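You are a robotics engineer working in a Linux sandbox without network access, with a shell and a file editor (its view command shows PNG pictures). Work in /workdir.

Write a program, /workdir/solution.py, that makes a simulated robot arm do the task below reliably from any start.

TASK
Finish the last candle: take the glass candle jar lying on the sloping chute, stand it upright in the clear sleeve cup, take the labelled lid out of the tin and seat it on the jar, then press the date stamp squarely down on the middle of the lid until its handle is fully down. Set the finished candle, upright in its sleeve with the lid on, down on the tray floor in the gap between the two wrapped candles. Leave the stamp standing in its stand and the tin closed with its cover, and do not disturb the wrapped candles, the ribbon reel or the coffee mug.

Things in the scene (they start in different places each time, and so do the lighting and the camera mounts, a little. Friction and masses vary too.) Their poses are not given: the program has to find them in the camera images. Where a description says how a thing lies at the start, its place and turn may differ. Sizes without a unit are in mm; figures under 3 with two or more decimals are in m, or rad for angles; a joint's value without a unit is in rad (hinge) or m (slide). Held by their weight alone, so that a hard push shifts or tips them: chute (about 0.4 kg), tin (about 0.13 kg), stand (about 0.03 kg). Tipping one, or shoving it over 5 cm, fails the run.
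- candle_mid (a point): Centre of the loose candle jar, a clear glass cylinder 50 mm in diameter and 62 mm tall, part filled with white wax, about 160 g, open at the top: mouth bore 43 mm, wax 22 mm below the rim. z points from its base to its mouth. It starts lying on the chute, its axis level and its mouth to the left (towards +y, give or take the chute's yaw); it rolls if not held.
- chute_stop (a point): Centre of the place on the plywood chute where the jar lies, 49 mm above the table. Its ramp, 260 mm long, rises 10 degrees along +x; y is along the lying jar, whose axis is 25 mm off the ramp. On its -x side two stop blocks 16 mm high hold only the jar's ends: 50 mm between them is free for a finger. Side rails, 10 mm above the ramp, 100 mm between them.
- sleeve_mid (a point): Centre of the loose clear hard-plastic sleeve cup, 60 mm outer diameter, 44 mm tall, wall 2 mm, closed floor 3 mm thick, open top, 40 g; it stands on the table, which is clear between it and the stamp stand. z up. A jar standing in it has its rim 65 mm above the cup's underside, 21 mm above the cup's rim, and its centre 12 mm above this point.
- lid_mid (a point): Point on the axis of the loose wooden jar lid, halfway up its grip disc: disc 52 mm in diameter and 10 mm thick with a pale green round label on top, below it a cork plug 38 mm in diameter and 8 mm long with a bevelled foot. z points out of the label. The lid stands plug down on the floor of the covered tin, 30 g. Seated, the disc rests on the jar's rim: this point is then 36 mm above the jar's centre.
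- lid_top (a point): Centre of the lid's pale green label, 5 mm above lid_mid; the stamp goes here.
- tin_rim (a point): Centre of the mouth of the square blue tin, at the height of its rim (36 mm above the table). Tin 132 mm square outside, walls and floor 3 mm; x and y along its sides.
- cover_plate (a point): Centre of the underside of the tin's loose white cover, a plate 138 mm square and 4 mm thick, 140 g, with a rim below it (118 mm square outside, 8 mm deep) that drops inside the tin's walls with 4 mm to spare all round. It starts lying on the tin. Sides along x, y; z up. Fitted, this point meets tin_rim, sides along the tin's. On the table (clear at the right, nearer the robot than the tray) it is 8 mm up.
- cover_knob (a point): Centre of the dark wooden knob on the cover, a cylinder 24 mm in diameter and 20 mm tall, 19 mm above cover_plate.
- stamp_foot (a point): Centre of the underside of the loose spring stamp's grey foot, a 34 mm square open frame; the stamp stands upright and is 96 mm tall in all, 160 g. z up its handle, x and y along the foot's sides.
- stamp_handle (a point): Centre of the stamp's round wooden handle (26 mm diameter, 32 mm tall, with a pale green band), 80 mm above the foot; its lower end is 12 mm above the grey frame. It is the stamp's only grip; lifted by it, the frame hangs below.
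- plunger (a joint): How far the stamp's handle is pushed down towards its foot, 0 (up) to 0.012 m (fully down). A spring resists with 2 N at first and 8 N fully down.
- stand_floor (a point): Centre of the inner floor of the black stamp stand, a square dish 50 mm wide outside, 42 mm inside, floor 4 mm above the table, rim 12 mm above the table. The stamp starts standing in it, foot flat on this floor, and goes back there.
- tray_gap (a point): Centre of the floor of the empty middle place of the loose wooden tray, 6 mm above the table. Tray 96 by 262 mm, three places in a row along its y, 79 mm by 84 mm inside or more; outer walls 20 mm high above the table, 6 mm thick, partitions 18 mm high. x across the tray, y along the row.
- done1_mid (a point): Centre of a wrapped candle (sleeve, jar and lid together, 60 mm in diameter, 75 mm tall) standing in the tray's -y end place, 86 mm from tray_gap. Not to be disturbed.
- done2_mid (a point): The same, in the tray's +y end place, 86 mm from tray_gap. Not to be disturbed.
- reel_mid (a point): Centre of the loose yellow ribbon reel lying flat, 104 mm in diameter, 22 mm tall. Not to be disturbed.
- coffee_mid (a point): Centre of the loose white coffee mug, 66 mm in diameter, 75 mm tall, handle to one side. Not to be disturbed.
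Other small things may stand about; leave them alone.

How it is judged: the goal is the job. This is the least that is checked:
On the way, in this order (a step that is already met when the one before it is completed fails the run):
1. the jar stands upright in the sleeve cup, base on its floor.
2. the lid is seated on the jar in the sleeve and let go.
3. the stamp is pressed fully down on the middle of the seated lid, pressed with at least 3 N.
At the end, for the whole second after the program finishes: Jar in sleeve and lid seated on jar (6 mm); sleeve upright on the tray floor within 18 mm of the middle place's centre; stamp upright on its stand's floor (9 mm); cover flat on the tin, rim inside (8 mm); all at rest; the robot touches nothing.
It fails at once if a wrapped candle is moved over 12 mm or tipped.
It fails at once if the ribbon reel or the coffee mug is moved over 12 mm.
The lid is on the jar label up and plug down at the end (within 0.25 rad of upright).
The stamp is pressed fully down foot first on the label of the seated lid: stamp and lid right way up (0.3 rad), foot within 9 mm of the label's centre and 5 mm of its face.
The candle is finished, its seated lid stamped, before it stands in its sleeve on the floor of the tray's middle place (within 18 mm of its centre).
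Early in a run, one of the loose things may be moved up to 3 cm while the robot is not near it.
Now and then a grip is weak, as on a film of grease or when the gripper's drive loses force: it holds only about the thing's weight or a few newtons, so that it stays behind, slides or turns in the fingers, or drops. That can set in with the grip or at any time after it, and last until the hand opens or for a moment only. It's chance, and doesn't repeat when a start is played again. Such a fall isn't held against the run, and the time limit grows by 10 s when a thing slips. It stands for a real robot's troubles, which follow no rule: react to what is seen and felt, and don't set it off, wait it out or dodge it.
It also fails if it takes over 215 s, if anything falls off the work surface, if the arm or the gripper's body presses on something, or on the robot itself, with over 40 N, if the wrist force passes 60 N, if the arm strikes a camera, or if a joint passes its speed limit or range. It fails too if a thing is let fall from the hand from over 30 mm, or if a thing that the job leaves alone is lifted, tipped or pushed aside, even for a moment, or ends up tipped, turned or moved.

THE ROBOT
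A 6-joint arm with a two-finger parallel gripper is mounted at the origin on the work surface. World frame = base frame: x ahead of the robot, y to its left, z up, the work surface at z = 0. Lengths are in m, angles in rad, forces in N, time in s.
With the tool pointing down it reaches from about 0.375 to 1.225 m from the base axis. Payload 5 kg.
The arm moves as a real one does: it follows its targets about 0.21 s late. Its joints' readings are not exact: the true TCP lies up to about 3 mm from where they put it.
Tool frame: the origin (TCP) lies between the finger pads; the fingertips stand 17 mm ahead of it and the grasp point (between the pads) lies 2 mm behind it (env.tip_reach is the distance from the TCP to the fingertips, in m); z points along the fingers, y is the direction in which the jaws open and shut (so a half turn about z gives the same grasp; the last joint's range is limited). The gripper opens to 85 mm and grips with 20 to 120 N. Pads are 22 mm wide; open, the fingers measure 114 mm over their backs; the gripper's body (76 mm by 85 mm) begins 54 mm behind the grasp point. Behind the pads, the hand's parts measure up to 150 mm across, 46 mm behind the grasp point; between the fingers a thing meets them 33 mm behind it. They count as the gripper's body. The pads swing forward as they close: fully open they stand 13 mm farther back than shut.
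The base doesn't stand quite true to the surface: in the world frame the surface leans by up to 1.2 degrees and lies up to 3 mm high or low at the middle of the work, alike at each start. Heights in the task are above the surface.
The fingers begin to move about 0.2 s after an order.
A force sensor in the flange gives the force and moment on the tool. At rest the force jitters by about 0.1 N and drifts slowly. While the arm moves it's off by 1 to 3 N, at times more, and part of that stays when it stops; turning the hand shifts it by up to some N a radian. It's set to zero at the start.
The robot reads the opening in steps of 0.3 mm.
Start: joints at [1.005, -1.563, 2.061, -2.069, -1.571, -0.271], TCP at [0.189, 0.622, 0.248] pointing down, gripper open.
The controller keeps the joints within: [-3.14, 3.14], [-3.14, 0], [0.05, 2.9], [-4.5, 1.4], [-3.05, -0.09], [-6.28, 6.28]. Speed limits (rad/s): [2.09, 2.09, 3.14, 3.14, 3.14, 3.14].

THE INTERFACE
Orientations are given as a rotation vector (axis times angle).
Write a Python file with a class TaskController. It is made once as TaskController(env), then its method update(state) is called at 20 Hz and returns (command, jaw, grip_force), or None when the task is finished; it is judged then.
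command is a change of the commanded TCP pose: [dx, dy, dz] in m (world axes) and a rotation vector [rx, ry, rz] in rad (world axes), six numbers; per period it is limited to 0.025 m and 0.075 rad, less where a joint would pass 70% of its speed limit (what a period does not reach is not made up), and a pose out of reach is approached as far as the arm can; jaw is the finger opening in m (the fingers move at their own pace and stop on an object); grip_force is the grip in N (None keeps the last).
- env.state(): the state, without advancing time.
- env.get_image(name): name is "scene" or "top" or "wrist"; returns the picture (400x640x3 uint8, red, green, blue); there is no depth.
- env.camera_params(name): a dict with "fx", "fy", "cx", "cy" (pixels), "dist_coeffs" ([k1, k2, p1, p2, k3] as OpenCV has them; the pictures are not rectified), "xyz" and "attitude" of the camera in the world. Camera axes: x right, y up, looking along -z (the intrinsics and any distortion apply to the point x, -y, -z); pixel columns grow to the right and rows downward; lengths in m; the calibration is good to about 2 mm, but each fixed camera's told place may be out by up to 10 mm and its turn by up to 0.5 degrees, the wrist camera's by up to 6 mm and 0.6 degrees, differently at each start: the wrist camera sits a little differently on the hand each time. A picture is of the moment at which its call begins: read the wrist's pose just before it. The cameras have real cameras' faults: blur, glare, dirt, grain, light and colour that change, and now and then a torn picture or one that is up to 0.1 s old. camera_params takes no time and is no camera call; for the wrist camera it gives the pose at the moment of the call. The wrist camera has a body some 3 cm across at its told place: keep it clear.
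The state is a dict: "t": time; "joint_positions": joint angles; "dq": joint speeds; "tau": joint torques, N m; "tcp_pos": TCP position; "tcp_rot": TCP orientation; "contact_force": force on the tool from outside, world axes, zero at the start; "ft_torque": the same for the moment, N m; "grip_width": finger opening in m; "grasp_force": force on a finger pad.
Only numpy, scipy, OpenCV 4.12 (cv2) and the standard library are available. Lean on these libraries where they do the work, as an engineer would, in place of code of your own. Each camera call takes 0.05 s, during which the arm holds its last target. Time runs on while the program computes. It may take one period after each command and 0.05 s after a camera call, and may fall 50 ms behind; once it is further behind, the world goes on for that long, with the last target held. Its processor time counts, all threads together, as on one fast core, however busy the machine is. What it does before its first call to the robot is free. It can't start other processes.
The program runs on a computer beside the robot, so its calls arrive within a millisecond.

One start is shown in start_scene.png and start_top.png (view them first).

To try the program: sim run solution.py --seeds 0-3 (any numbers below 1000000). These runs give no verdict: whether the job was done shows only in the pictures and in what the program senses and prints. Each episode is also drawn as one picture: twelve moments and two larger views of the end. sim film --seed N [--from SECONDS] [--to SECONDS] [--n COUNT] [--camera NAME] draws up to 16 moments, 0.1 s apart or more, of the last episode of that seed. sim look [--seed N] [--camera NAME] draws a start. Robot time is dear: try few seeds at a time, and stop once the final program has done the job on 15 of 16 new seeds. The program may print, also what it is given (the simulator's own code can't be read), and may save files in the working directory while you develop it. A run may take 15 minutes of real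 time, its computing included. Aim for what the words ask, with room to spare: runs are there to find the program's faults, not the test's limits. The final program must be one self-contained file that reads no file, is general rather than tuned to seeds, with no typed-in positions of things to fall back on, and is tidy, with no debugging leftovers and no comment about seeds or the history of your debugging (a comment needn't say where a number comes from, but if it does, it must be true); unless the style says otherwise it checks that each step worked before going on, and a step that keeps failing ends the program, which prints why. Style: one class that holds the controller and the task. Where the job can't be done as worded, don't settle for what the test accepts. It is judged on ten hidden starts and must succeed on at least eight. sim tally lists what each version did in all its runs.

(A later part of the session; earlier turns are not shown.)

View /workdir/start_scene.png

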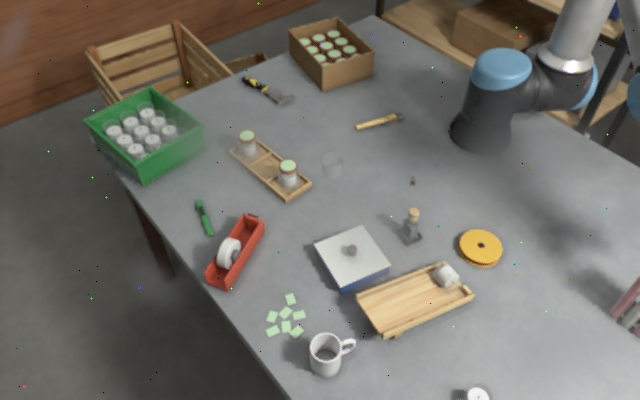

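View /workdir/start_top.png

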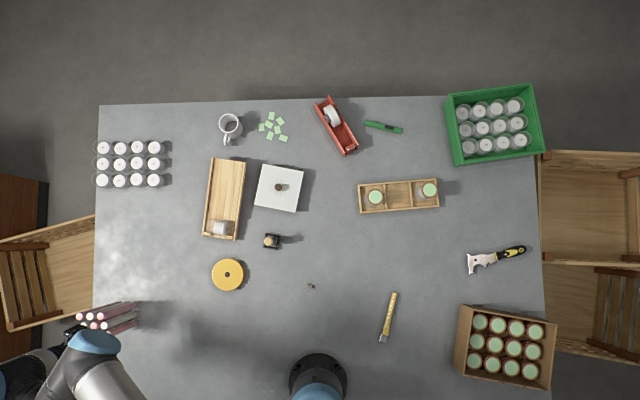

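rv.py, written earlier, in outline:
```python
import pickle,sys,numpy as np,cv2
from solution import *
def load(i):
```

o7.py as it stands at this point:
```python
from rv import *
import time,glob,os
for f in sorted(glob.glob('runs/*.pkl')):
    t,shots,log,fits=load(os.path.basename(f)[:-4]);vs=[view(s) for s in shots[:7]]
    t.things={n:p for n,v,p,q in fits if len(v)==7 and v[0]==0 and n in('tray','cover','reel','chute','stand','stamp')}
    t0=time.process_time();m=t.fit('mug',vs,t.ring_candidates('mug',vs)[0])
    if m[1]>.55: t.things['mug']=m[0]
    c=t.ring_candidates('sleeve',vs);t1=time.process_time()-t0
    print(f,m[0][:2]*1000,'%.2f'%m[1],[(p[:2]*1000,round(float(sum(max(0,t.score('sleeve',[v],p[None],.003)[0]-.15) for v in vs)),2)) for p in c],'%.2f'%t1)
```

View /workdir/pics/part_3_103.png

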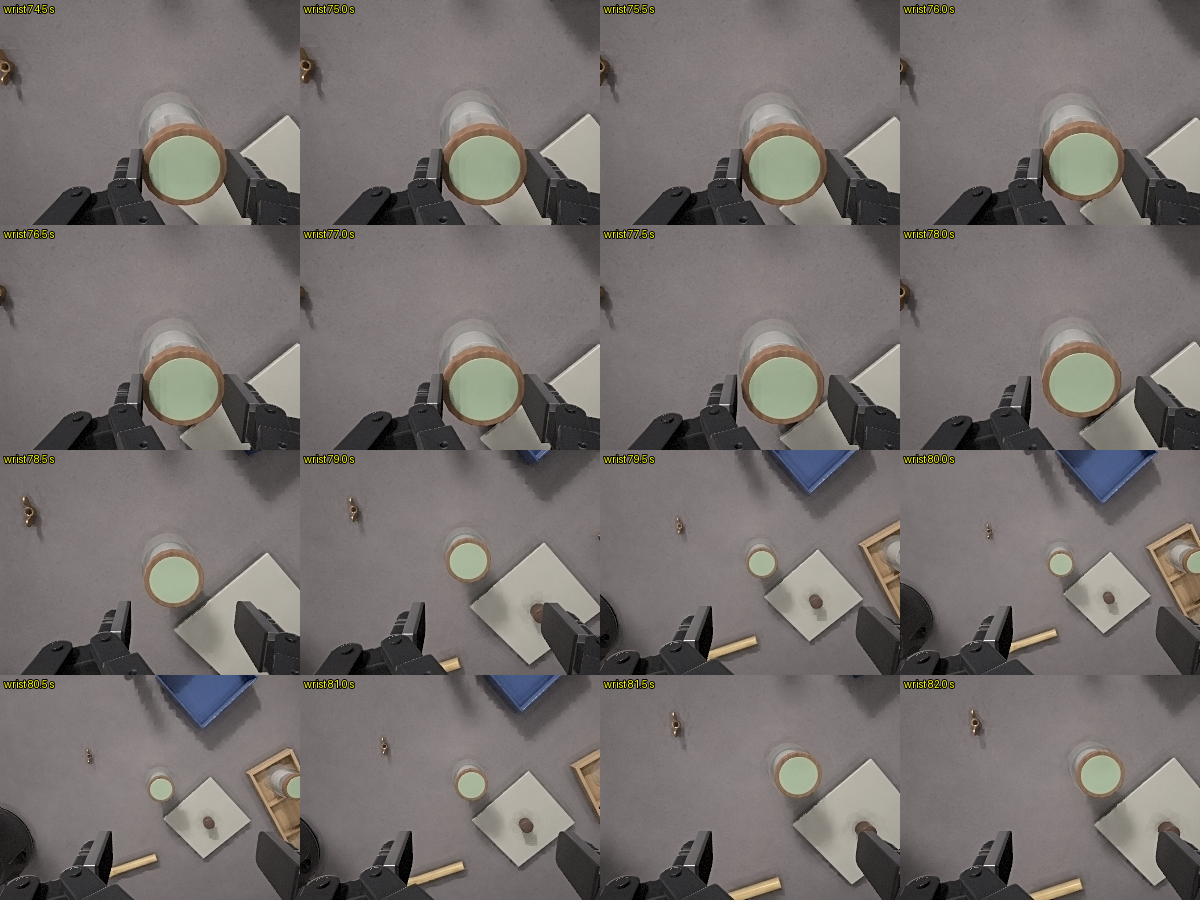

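```bash
cd /workdir && sim run solution.py --seeds 104-109
```

```text
seed 104: ran (133.94 s, 2.44 s of it while the program computed)
  peaks (forces smoothed over 0.04 s; joint_speed as a share of its limit): {'wrist_N': 40.32, 'joint_speed': 0.61}
  printed:
    57 s: the grip on the cover is weak, gripping again
    Finished after 133 s.
seed 105: ran (136.77 s, 3.17 s of it while the program computed)
  peaks (forces smoothed over 0.04 s; joint_speed as a share of its limit): {'wrist_N': 27.78, 'joint_speed': 0.46}
  printed:
    69 s: the grip on the lid is weak, gripping again
    108 s: the grip on the cover is weak, gripping again
    Finished after 135 s.
seed 106: ran (138.76 s, 3.01 s of it while the program computed)
  peaks (forces smoothed over 0.04 s; joint_speed as a share of its limit): {'wrist_N': 24.35, 'joint_speed': 0.44}
  printed:
    Finished after 137 s.
seed 107: ran (133.85 s, 2.85 s of it while the program computed)
  peaks (forces smoothed over 0.04 s; joint_speed as a share of its limit): {'wrist_N': 33.63, 'joint_speed': 0.54}
  printed:
    Finished after 133 s.
seed 108: ran (139.28 s, 3.28 s of it while the program computed)
  peaks (forces smoothed over 0.04 s; joint_speed as a share of its limit): {'wrist_N': 37.33, 'joint_speed': 0.44}
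  printed:
    Finished after 138 s.
seed 109: ran (135.61 s, 2.01 s of it while the program computed)
  peaks (forces smoothed over 0.04 s; joint_speed as a share of its limit): {'wrist_N': 28.03, 'joint_speed': 0.44}
  printed:
    Finished after 134 s.
seed 104 drawn, picture: /workdir/pics/film_54_104.png
seed 105 drawn, picture: /workdir/pics/film_54_105.png
seed 106 drawn, picture: /workdir/pics/film_54_106.png
seed 107 drawn, picture: /workdir/pics/film_54_107.png
seed 108 drawn, picture: /workdir/pics/film_54_108.png
seed 109 drawn, picture: /workdir/pics/film_54_109.png
6 run
```

```bash
cd /workdir && python3 - <<'E'
import glob,os
from rv import *
for f in sorted(glob.glob('runs/*.pkl'),key=os.path.getmtime)[-11:]:
    i=os.path.basename(f)[:-4]
    t,shots,log,fits=load(i)
    F=np.array([np.linalg.norm(l[0]['contact_force']) for l in log]);ts=np.array([l[0]['t'] for l in log]);o=''
    for _ in range(4):
        k=F.argmax();o+=' | %.0fs %.0fN %s z%.0f'%(ts[k],F[k],log[k][4],log[k][2][2]*1000);F[abs(ts-ts[k])<2]=0
    print(i,o)
E
python3 - <<'E'
import cv2,numpy as np
ims=[]
for s in range(104,110):
    im=cv2.imread('/workdir/pics/film_54_%d.png'%s)
    row=np.hstack([cv2.resize(im[:225,:300],(600,450)),im[675:]]);cv2.putText(row,str(s),(250,40),0,1.2,(0,0,255),3);ims.append(row)
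cv2.imwrite('/workdir/e1.png',np.vstack(ims[:3]));cv2.imwrite('/workdir/e2.png',np.vstack(ims[3:]))
E
sim tally | tail -1
```

View /workdir/e1.png

View /workdir/e2.png

```text
d6  | 180s 22N candle z46 | 148s 18N stamp z150 | 106s 17N None z33 | 112s 15N None z26
452043  | 22s 32N None z17 | 36s 27N None z41 | 121s 24N None z46 | 89s 18N stamp z151
432992  | 23s 27N None z17 | 127s 21N None z46 | 93s 20N stamp z151 | 71s 16N None z26
457150  | 23s 36N None z17 | 49s 36N None z41 | 117s 18N stamp z151 | 56s 17N None z59
414057  | 23s 32N None z17 | 151s 21N candle z46 | 103s 20N stamp z151 | 36s 19N None z42
437726  | 22s 26N None z17 | 36s 25N None z41 | 124s 24N candle z46 | 62s 19N None z34
424810  | 37s 35N None z41 | 56s 28N None z59 | 23s 28N None z17 | 138s 28N None z46
450743  | 21s 30N None z17 | 61s 22N None z41 | 116s 19N stamp z152 | 146s 17N None z46
454284  | 175s 26N candle z46 | 159s 25N candle z46 | 126s 21N stamp z151 | 23s 21N None z17
d5b  | 23s 21N None z17 | 36s 18N None z41 | 50s 15N None z63 | 43s 15N None z59
430235  | 138s 21N stamp z150 | 23s 20N None z17 | 168s 20N None z46 | 36s 18N None z42
version 21, solution.py as it stands: 10 runs, on seeds 100-109; peak wrist force 40 N, highest fall 0 mm, largest shift of a thing to be left alone 0 mm
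```

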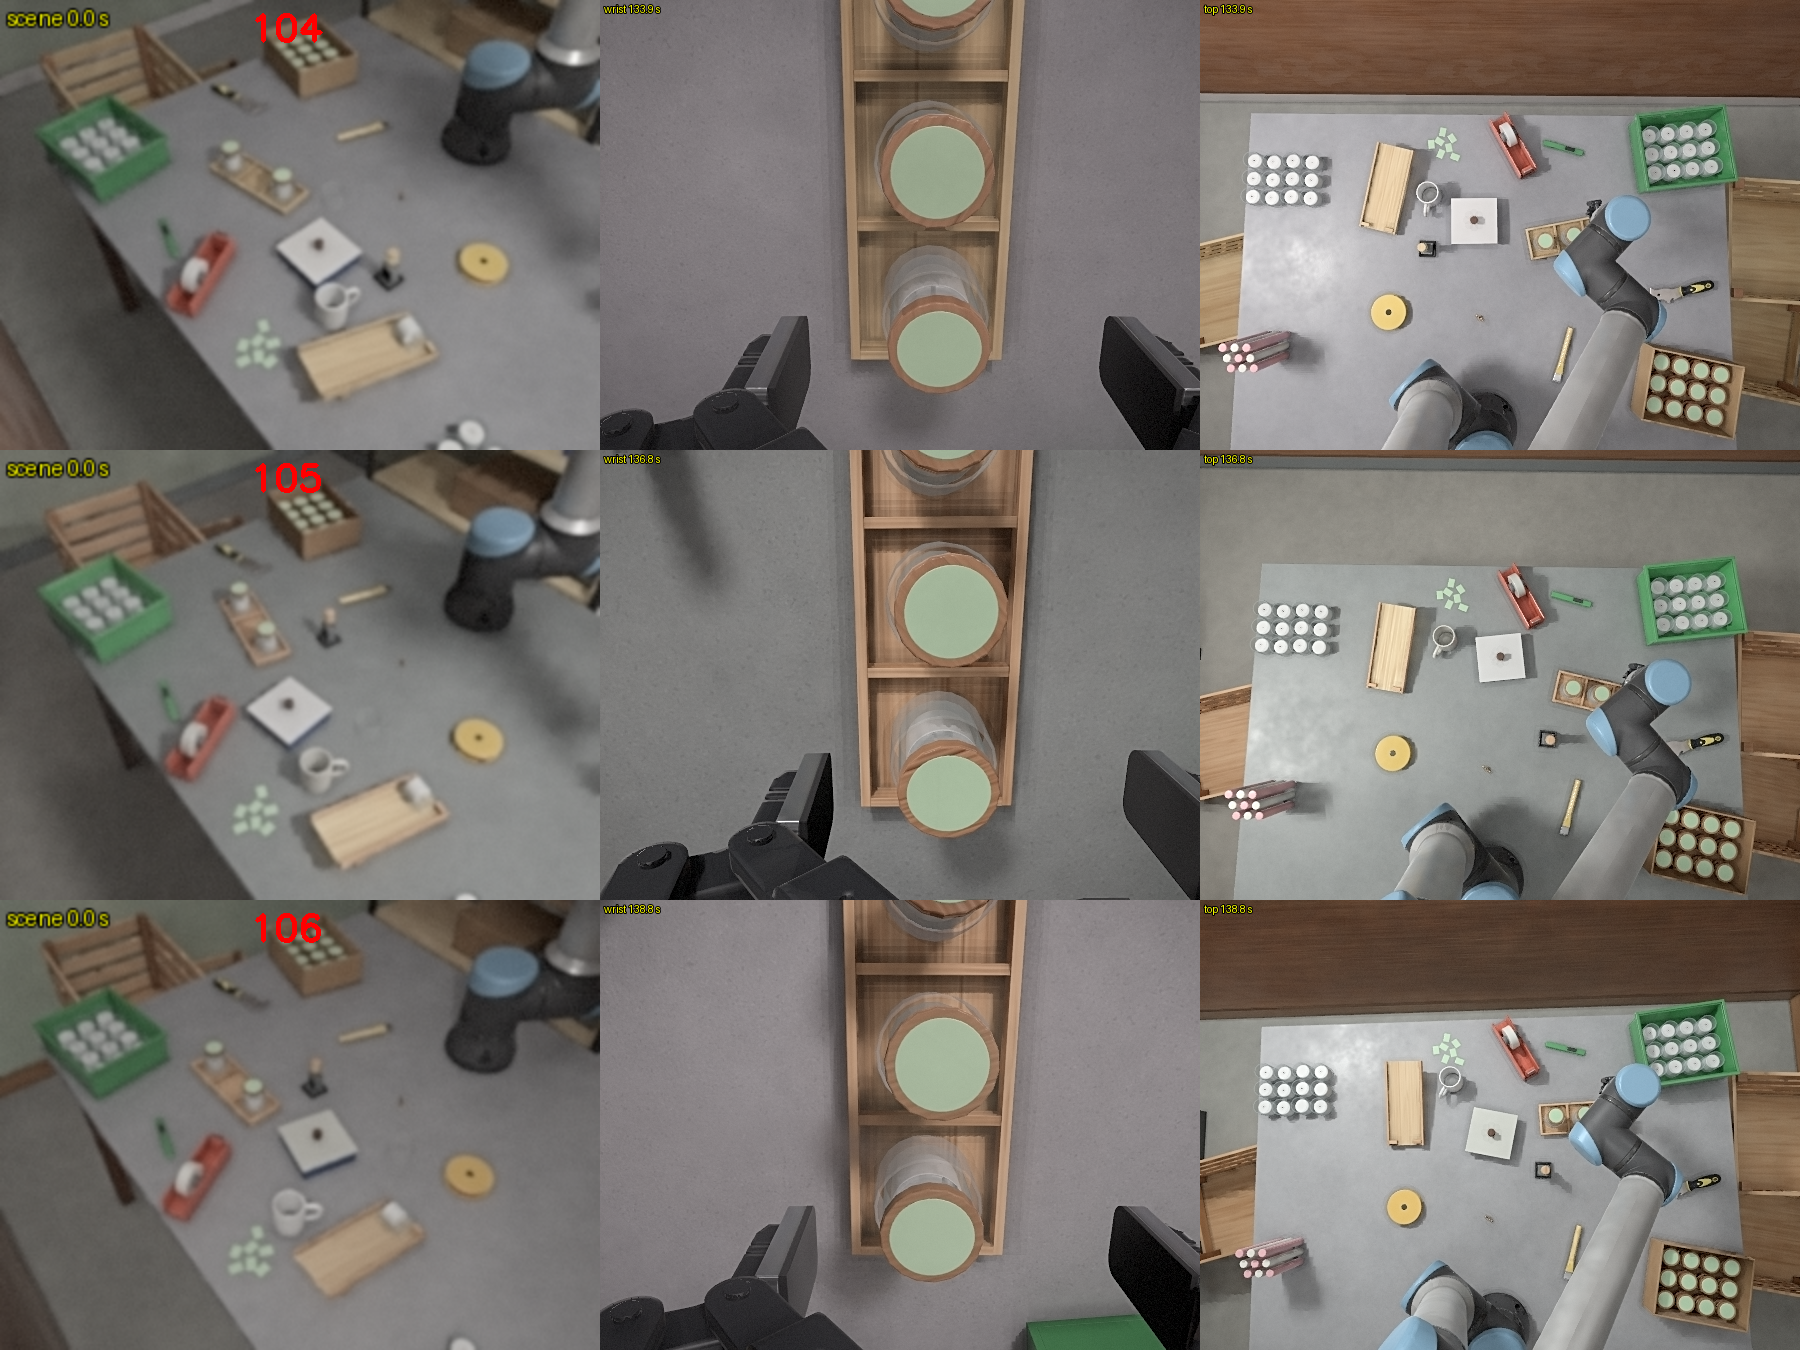

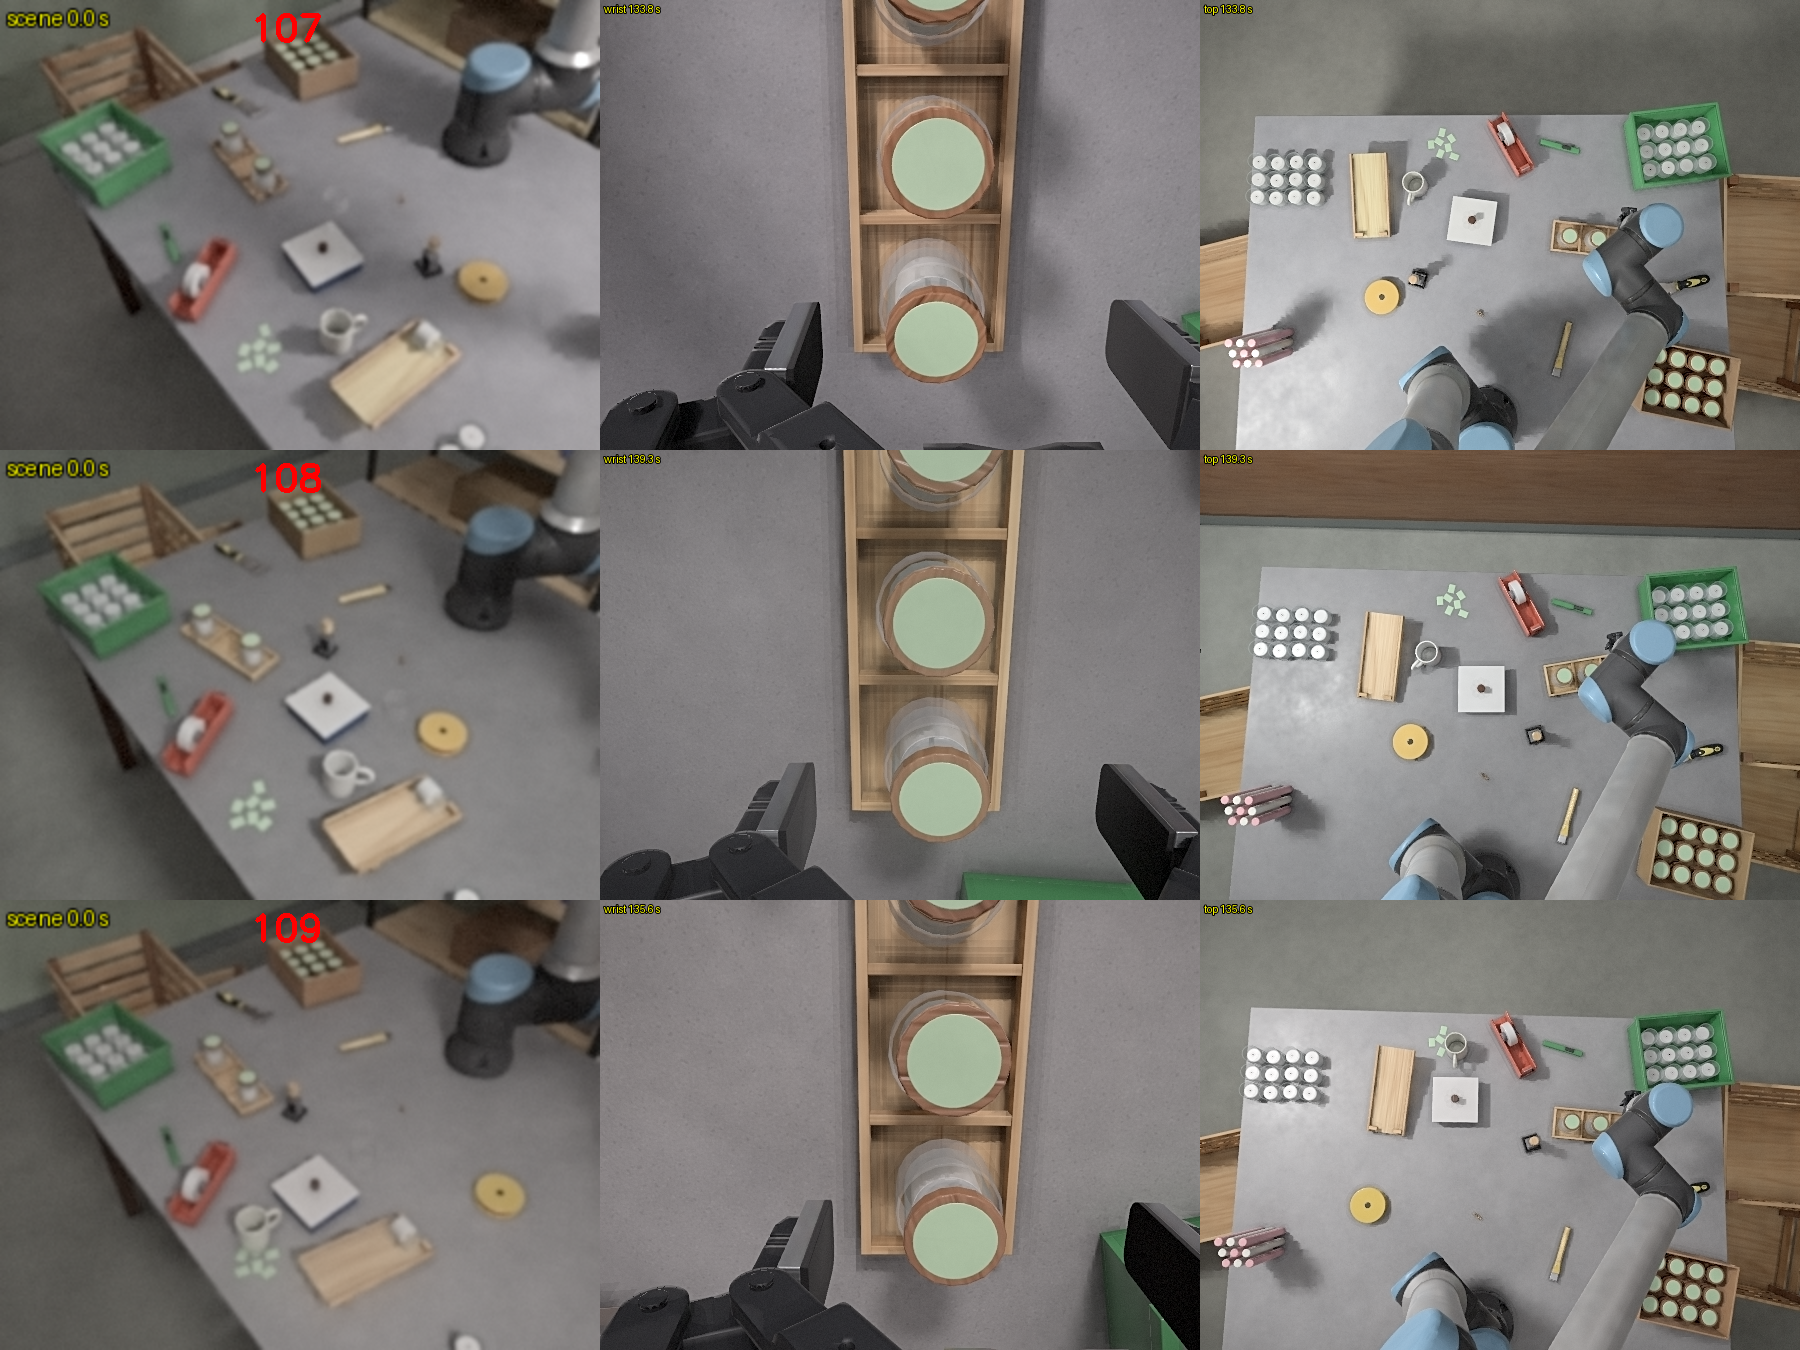

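```bash
cd /workdir && sim run solution.py --seeds 110-115; python3 - <<'E'
import cv2,numpy as np,glob
ims=[]
for s in range(110,116):
    im=cv2.imread(glob.glob('/workdir/pics/film_*_%d.png'%s)[0])
    row=np.hstack([cv2.resize(im[:225,:300],(600,450)),im[675:]]);cv2.putText(row,str(s),(250,40),0,1.2,(0,0,255),3);ims.append(row)
cv2.imwrite('/workdir/e1.png',np.vstack(ims[:3]));cv2.imwrite('/workdir/e2.png',np.vstack(ims[3:]))
E
sim tally | tail -1; md5sum solution.py
```

View /workdir/e1.png

View /workdir/e2.png

```text
seed 110: ran (140.0 s, 1.8 s of it while the program computed)
  peaks (forces smoothed over 0.04 s; joint_speed as a share of its limit): {'wrist_N': 30.7, 'joint_speed': 0.44}
  printed:
    42 s: the grip on the jar is weak, gripping again
    57 s: the grip on the cover is weak, gripping again
    Finished after 139 s.
seed 111: ran (133.87 s, 2.27 s of it while the program computed)
  peaks (forces smoothed over 0.04 s; joint_speed as a share of its limit): {'wrist_N': 34.22, 'joint_speed': 0.49}
  printed:
    Finished after 133 s.
seed 112: ran (133.14 s, 3.14 s of it while the program computed)
  peaks (forces smoothed over 0.04 s; joint_speed as a share of its limit): {'wrist_N': 29.57, 'joint_speed': 0.56}
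  printed:
    Finished after 132 s.
seed 113: ran (134.44 s, 2.49 s of it while the program computed)
  peaks (forces smoothed over 0.04 s; joint_speed as a share of its limit): {'wrist_N': 25.55, 'joint_speed': 0.69}
  printed:
    Finished after 133 s.
seed 114: ran (135.32 s, 3.12 s of it while the program computed)
  peaks (forces smoothed over 0.04 s; joint_speed as a share of its limit): {'wrist_N': 29.85, 'joint_speed': 0.59}
  printed:
    45 s: the grip on the jar is weak, gripping again
    Finished after 134 s.
seed 115: ran (41.33 s, 1.58 s of it while the program computed)
  peaks (forces smoothed over 0.04 s; joint_speed as a share of its limit): {'wrist_N': 33.65, 'joint_speed': 0.45}
  printed:
    28 s, put jar in sleeve: cannot see the chute
    32 s, put jar in sleeve: cannot see the chute
    36 s, put jar in sleeve: cannot see the chute
    40 s, put jar in sleeve: cannot see the chute
    Stopped: 'put jar in sleeve' failed 4 times
seed 110 drawn, picture: /workdir/pics/film_60_110.png
seed 111 drawn, picture: /workdir/pics/film_60_111.png
seed 112 drawn, picture: /workdir/pics/film_60_112.png
seed 113 drawn, picture: /workdir/pics/film_60_113.png
seed 114 drawn, picture: /workdir/pics/film_60_114.png
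seed 115 drawn, picture: /workdir/pics/film_60_115.png
6 run
version 21, solution.py as it stands: 16 runs, on seeds 100-115; peak wrist force 40 N, highest fall 0 mm, largest shift of a thing to be left alone 0 mm
da1201070961fffc21bf815c60a52e6f  solution.py
```

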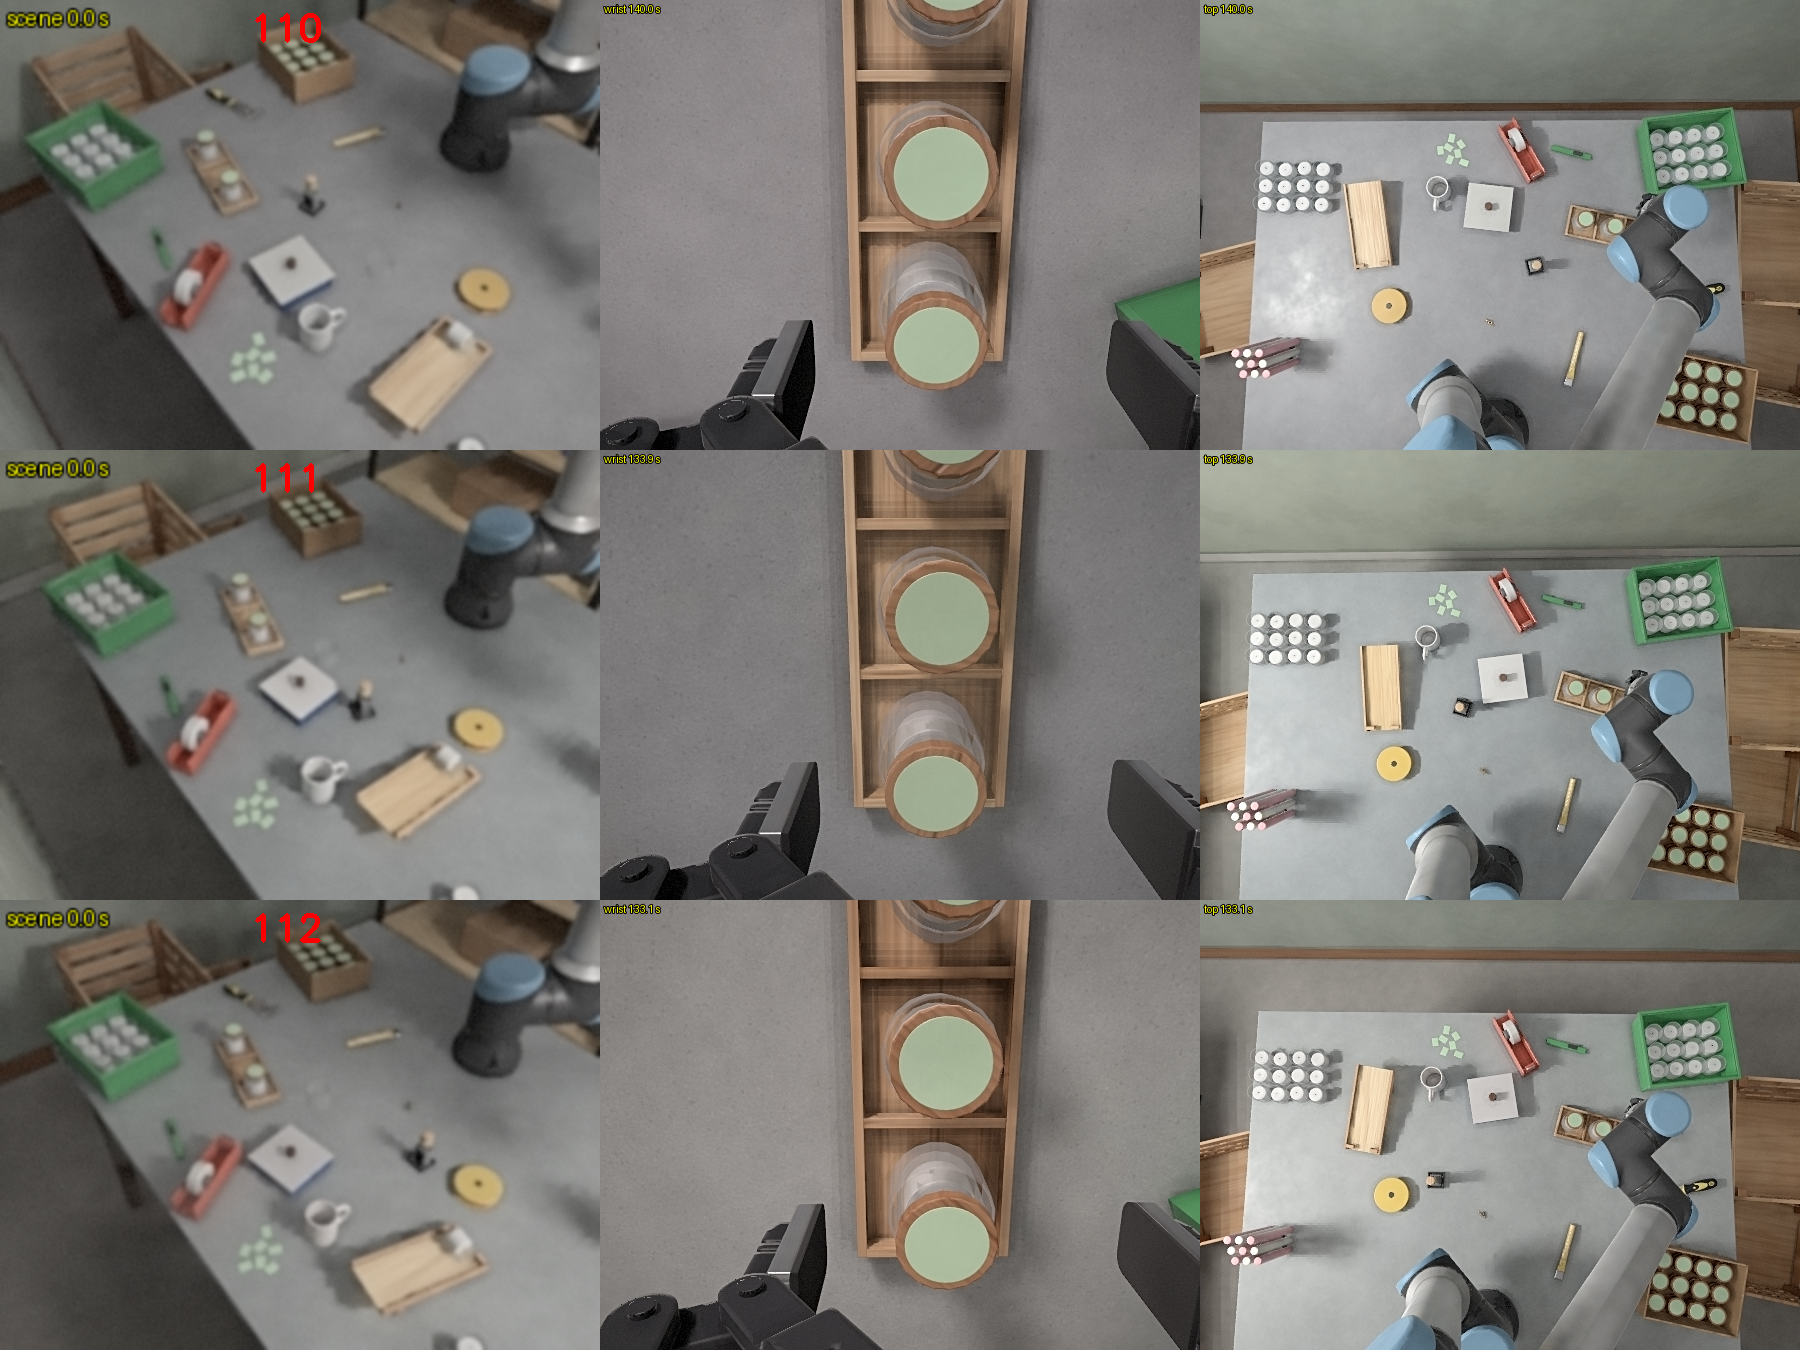

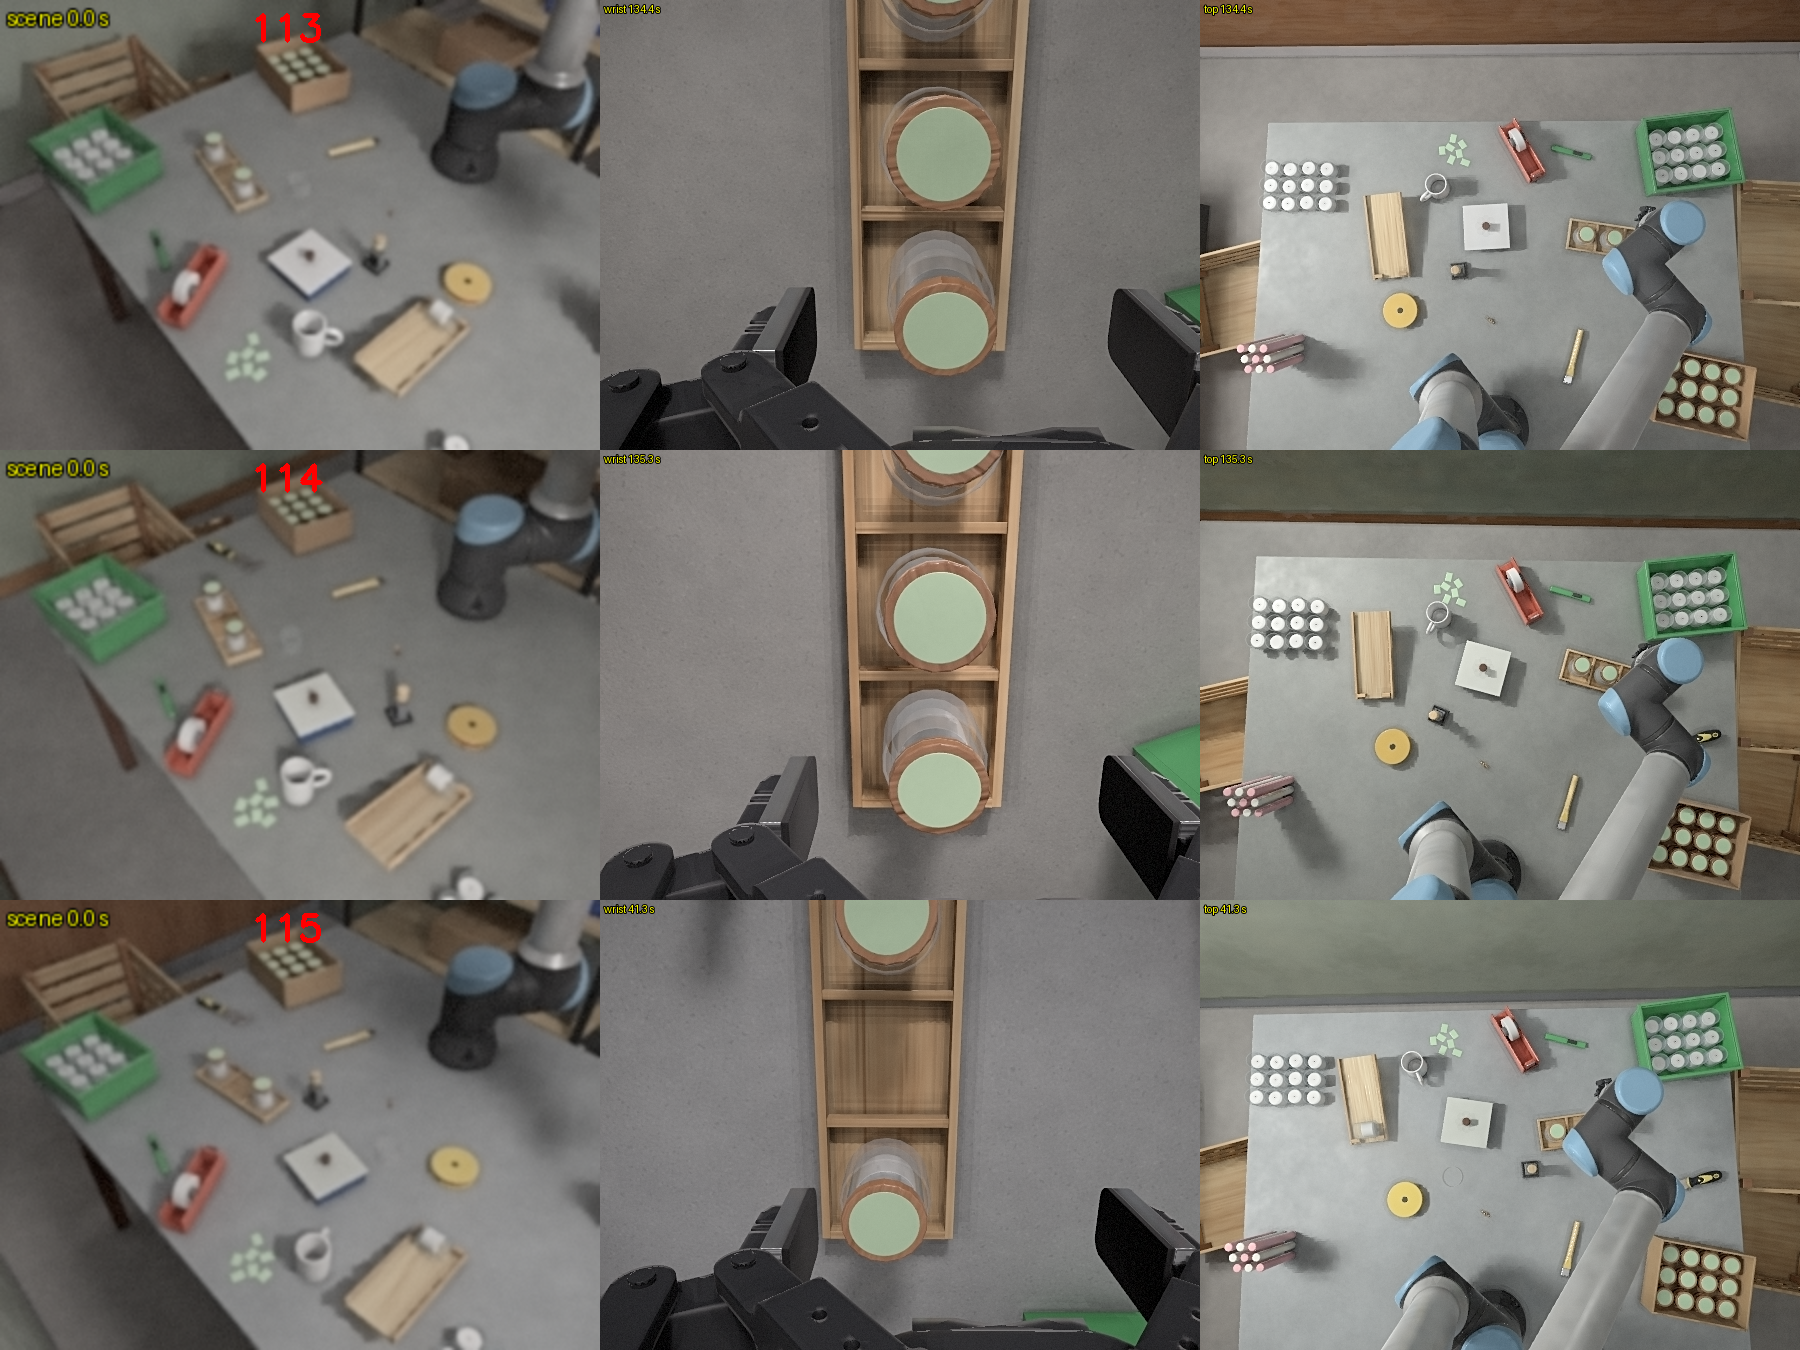

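```bash
cd /workdir && sim film --seed 115 --from 1 --to 16 --n 16 --camera wrist; grep -n "open(\|seed\|debug\|^import\|^from" solution.py
```

View /workdir/pics/part_4_115.png

```text
picture: /workdir/pics/part_4_115.png
11:from types import SimpleNamespace
13:import cv2
14:import numpy as np
15:from scipy.optimize import approx_fprime
16:from scipy.spatial.transform import Rotation
```

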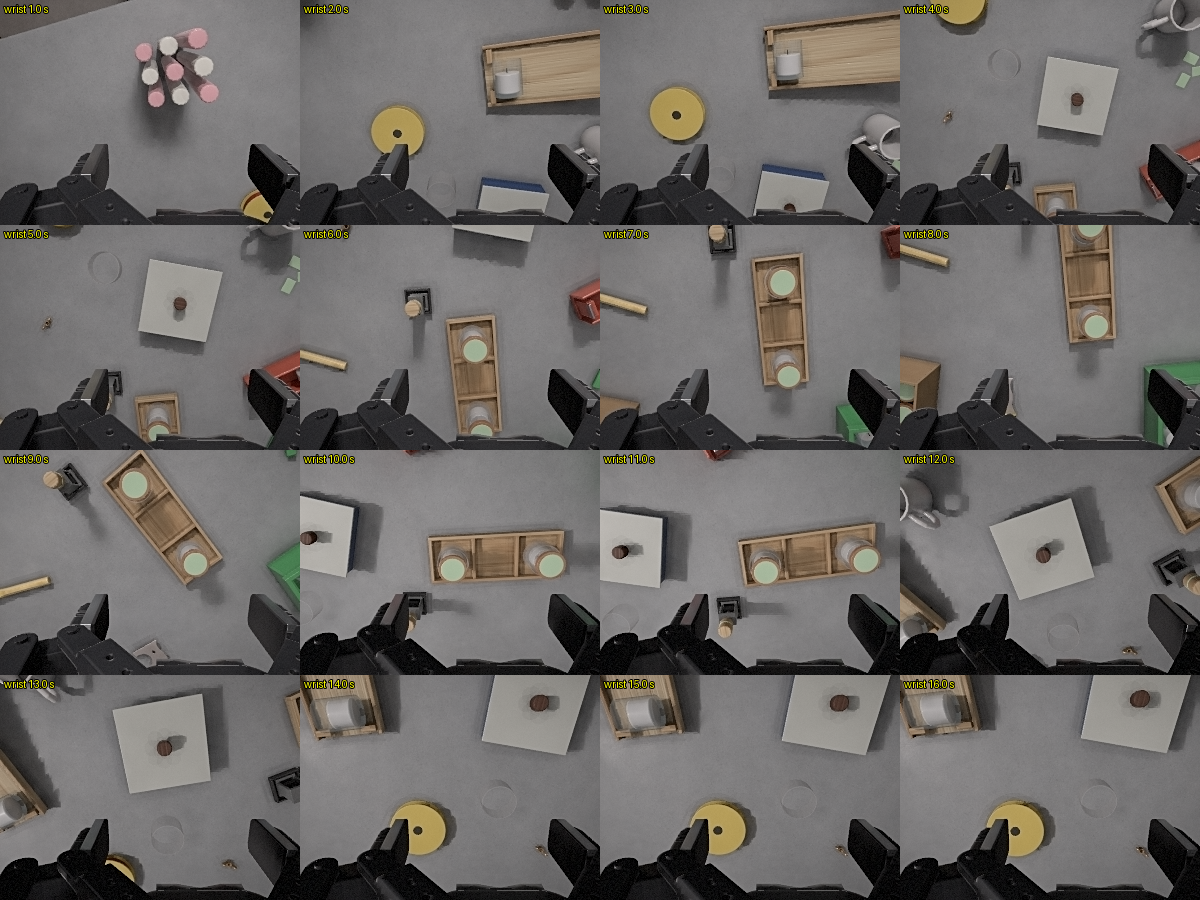

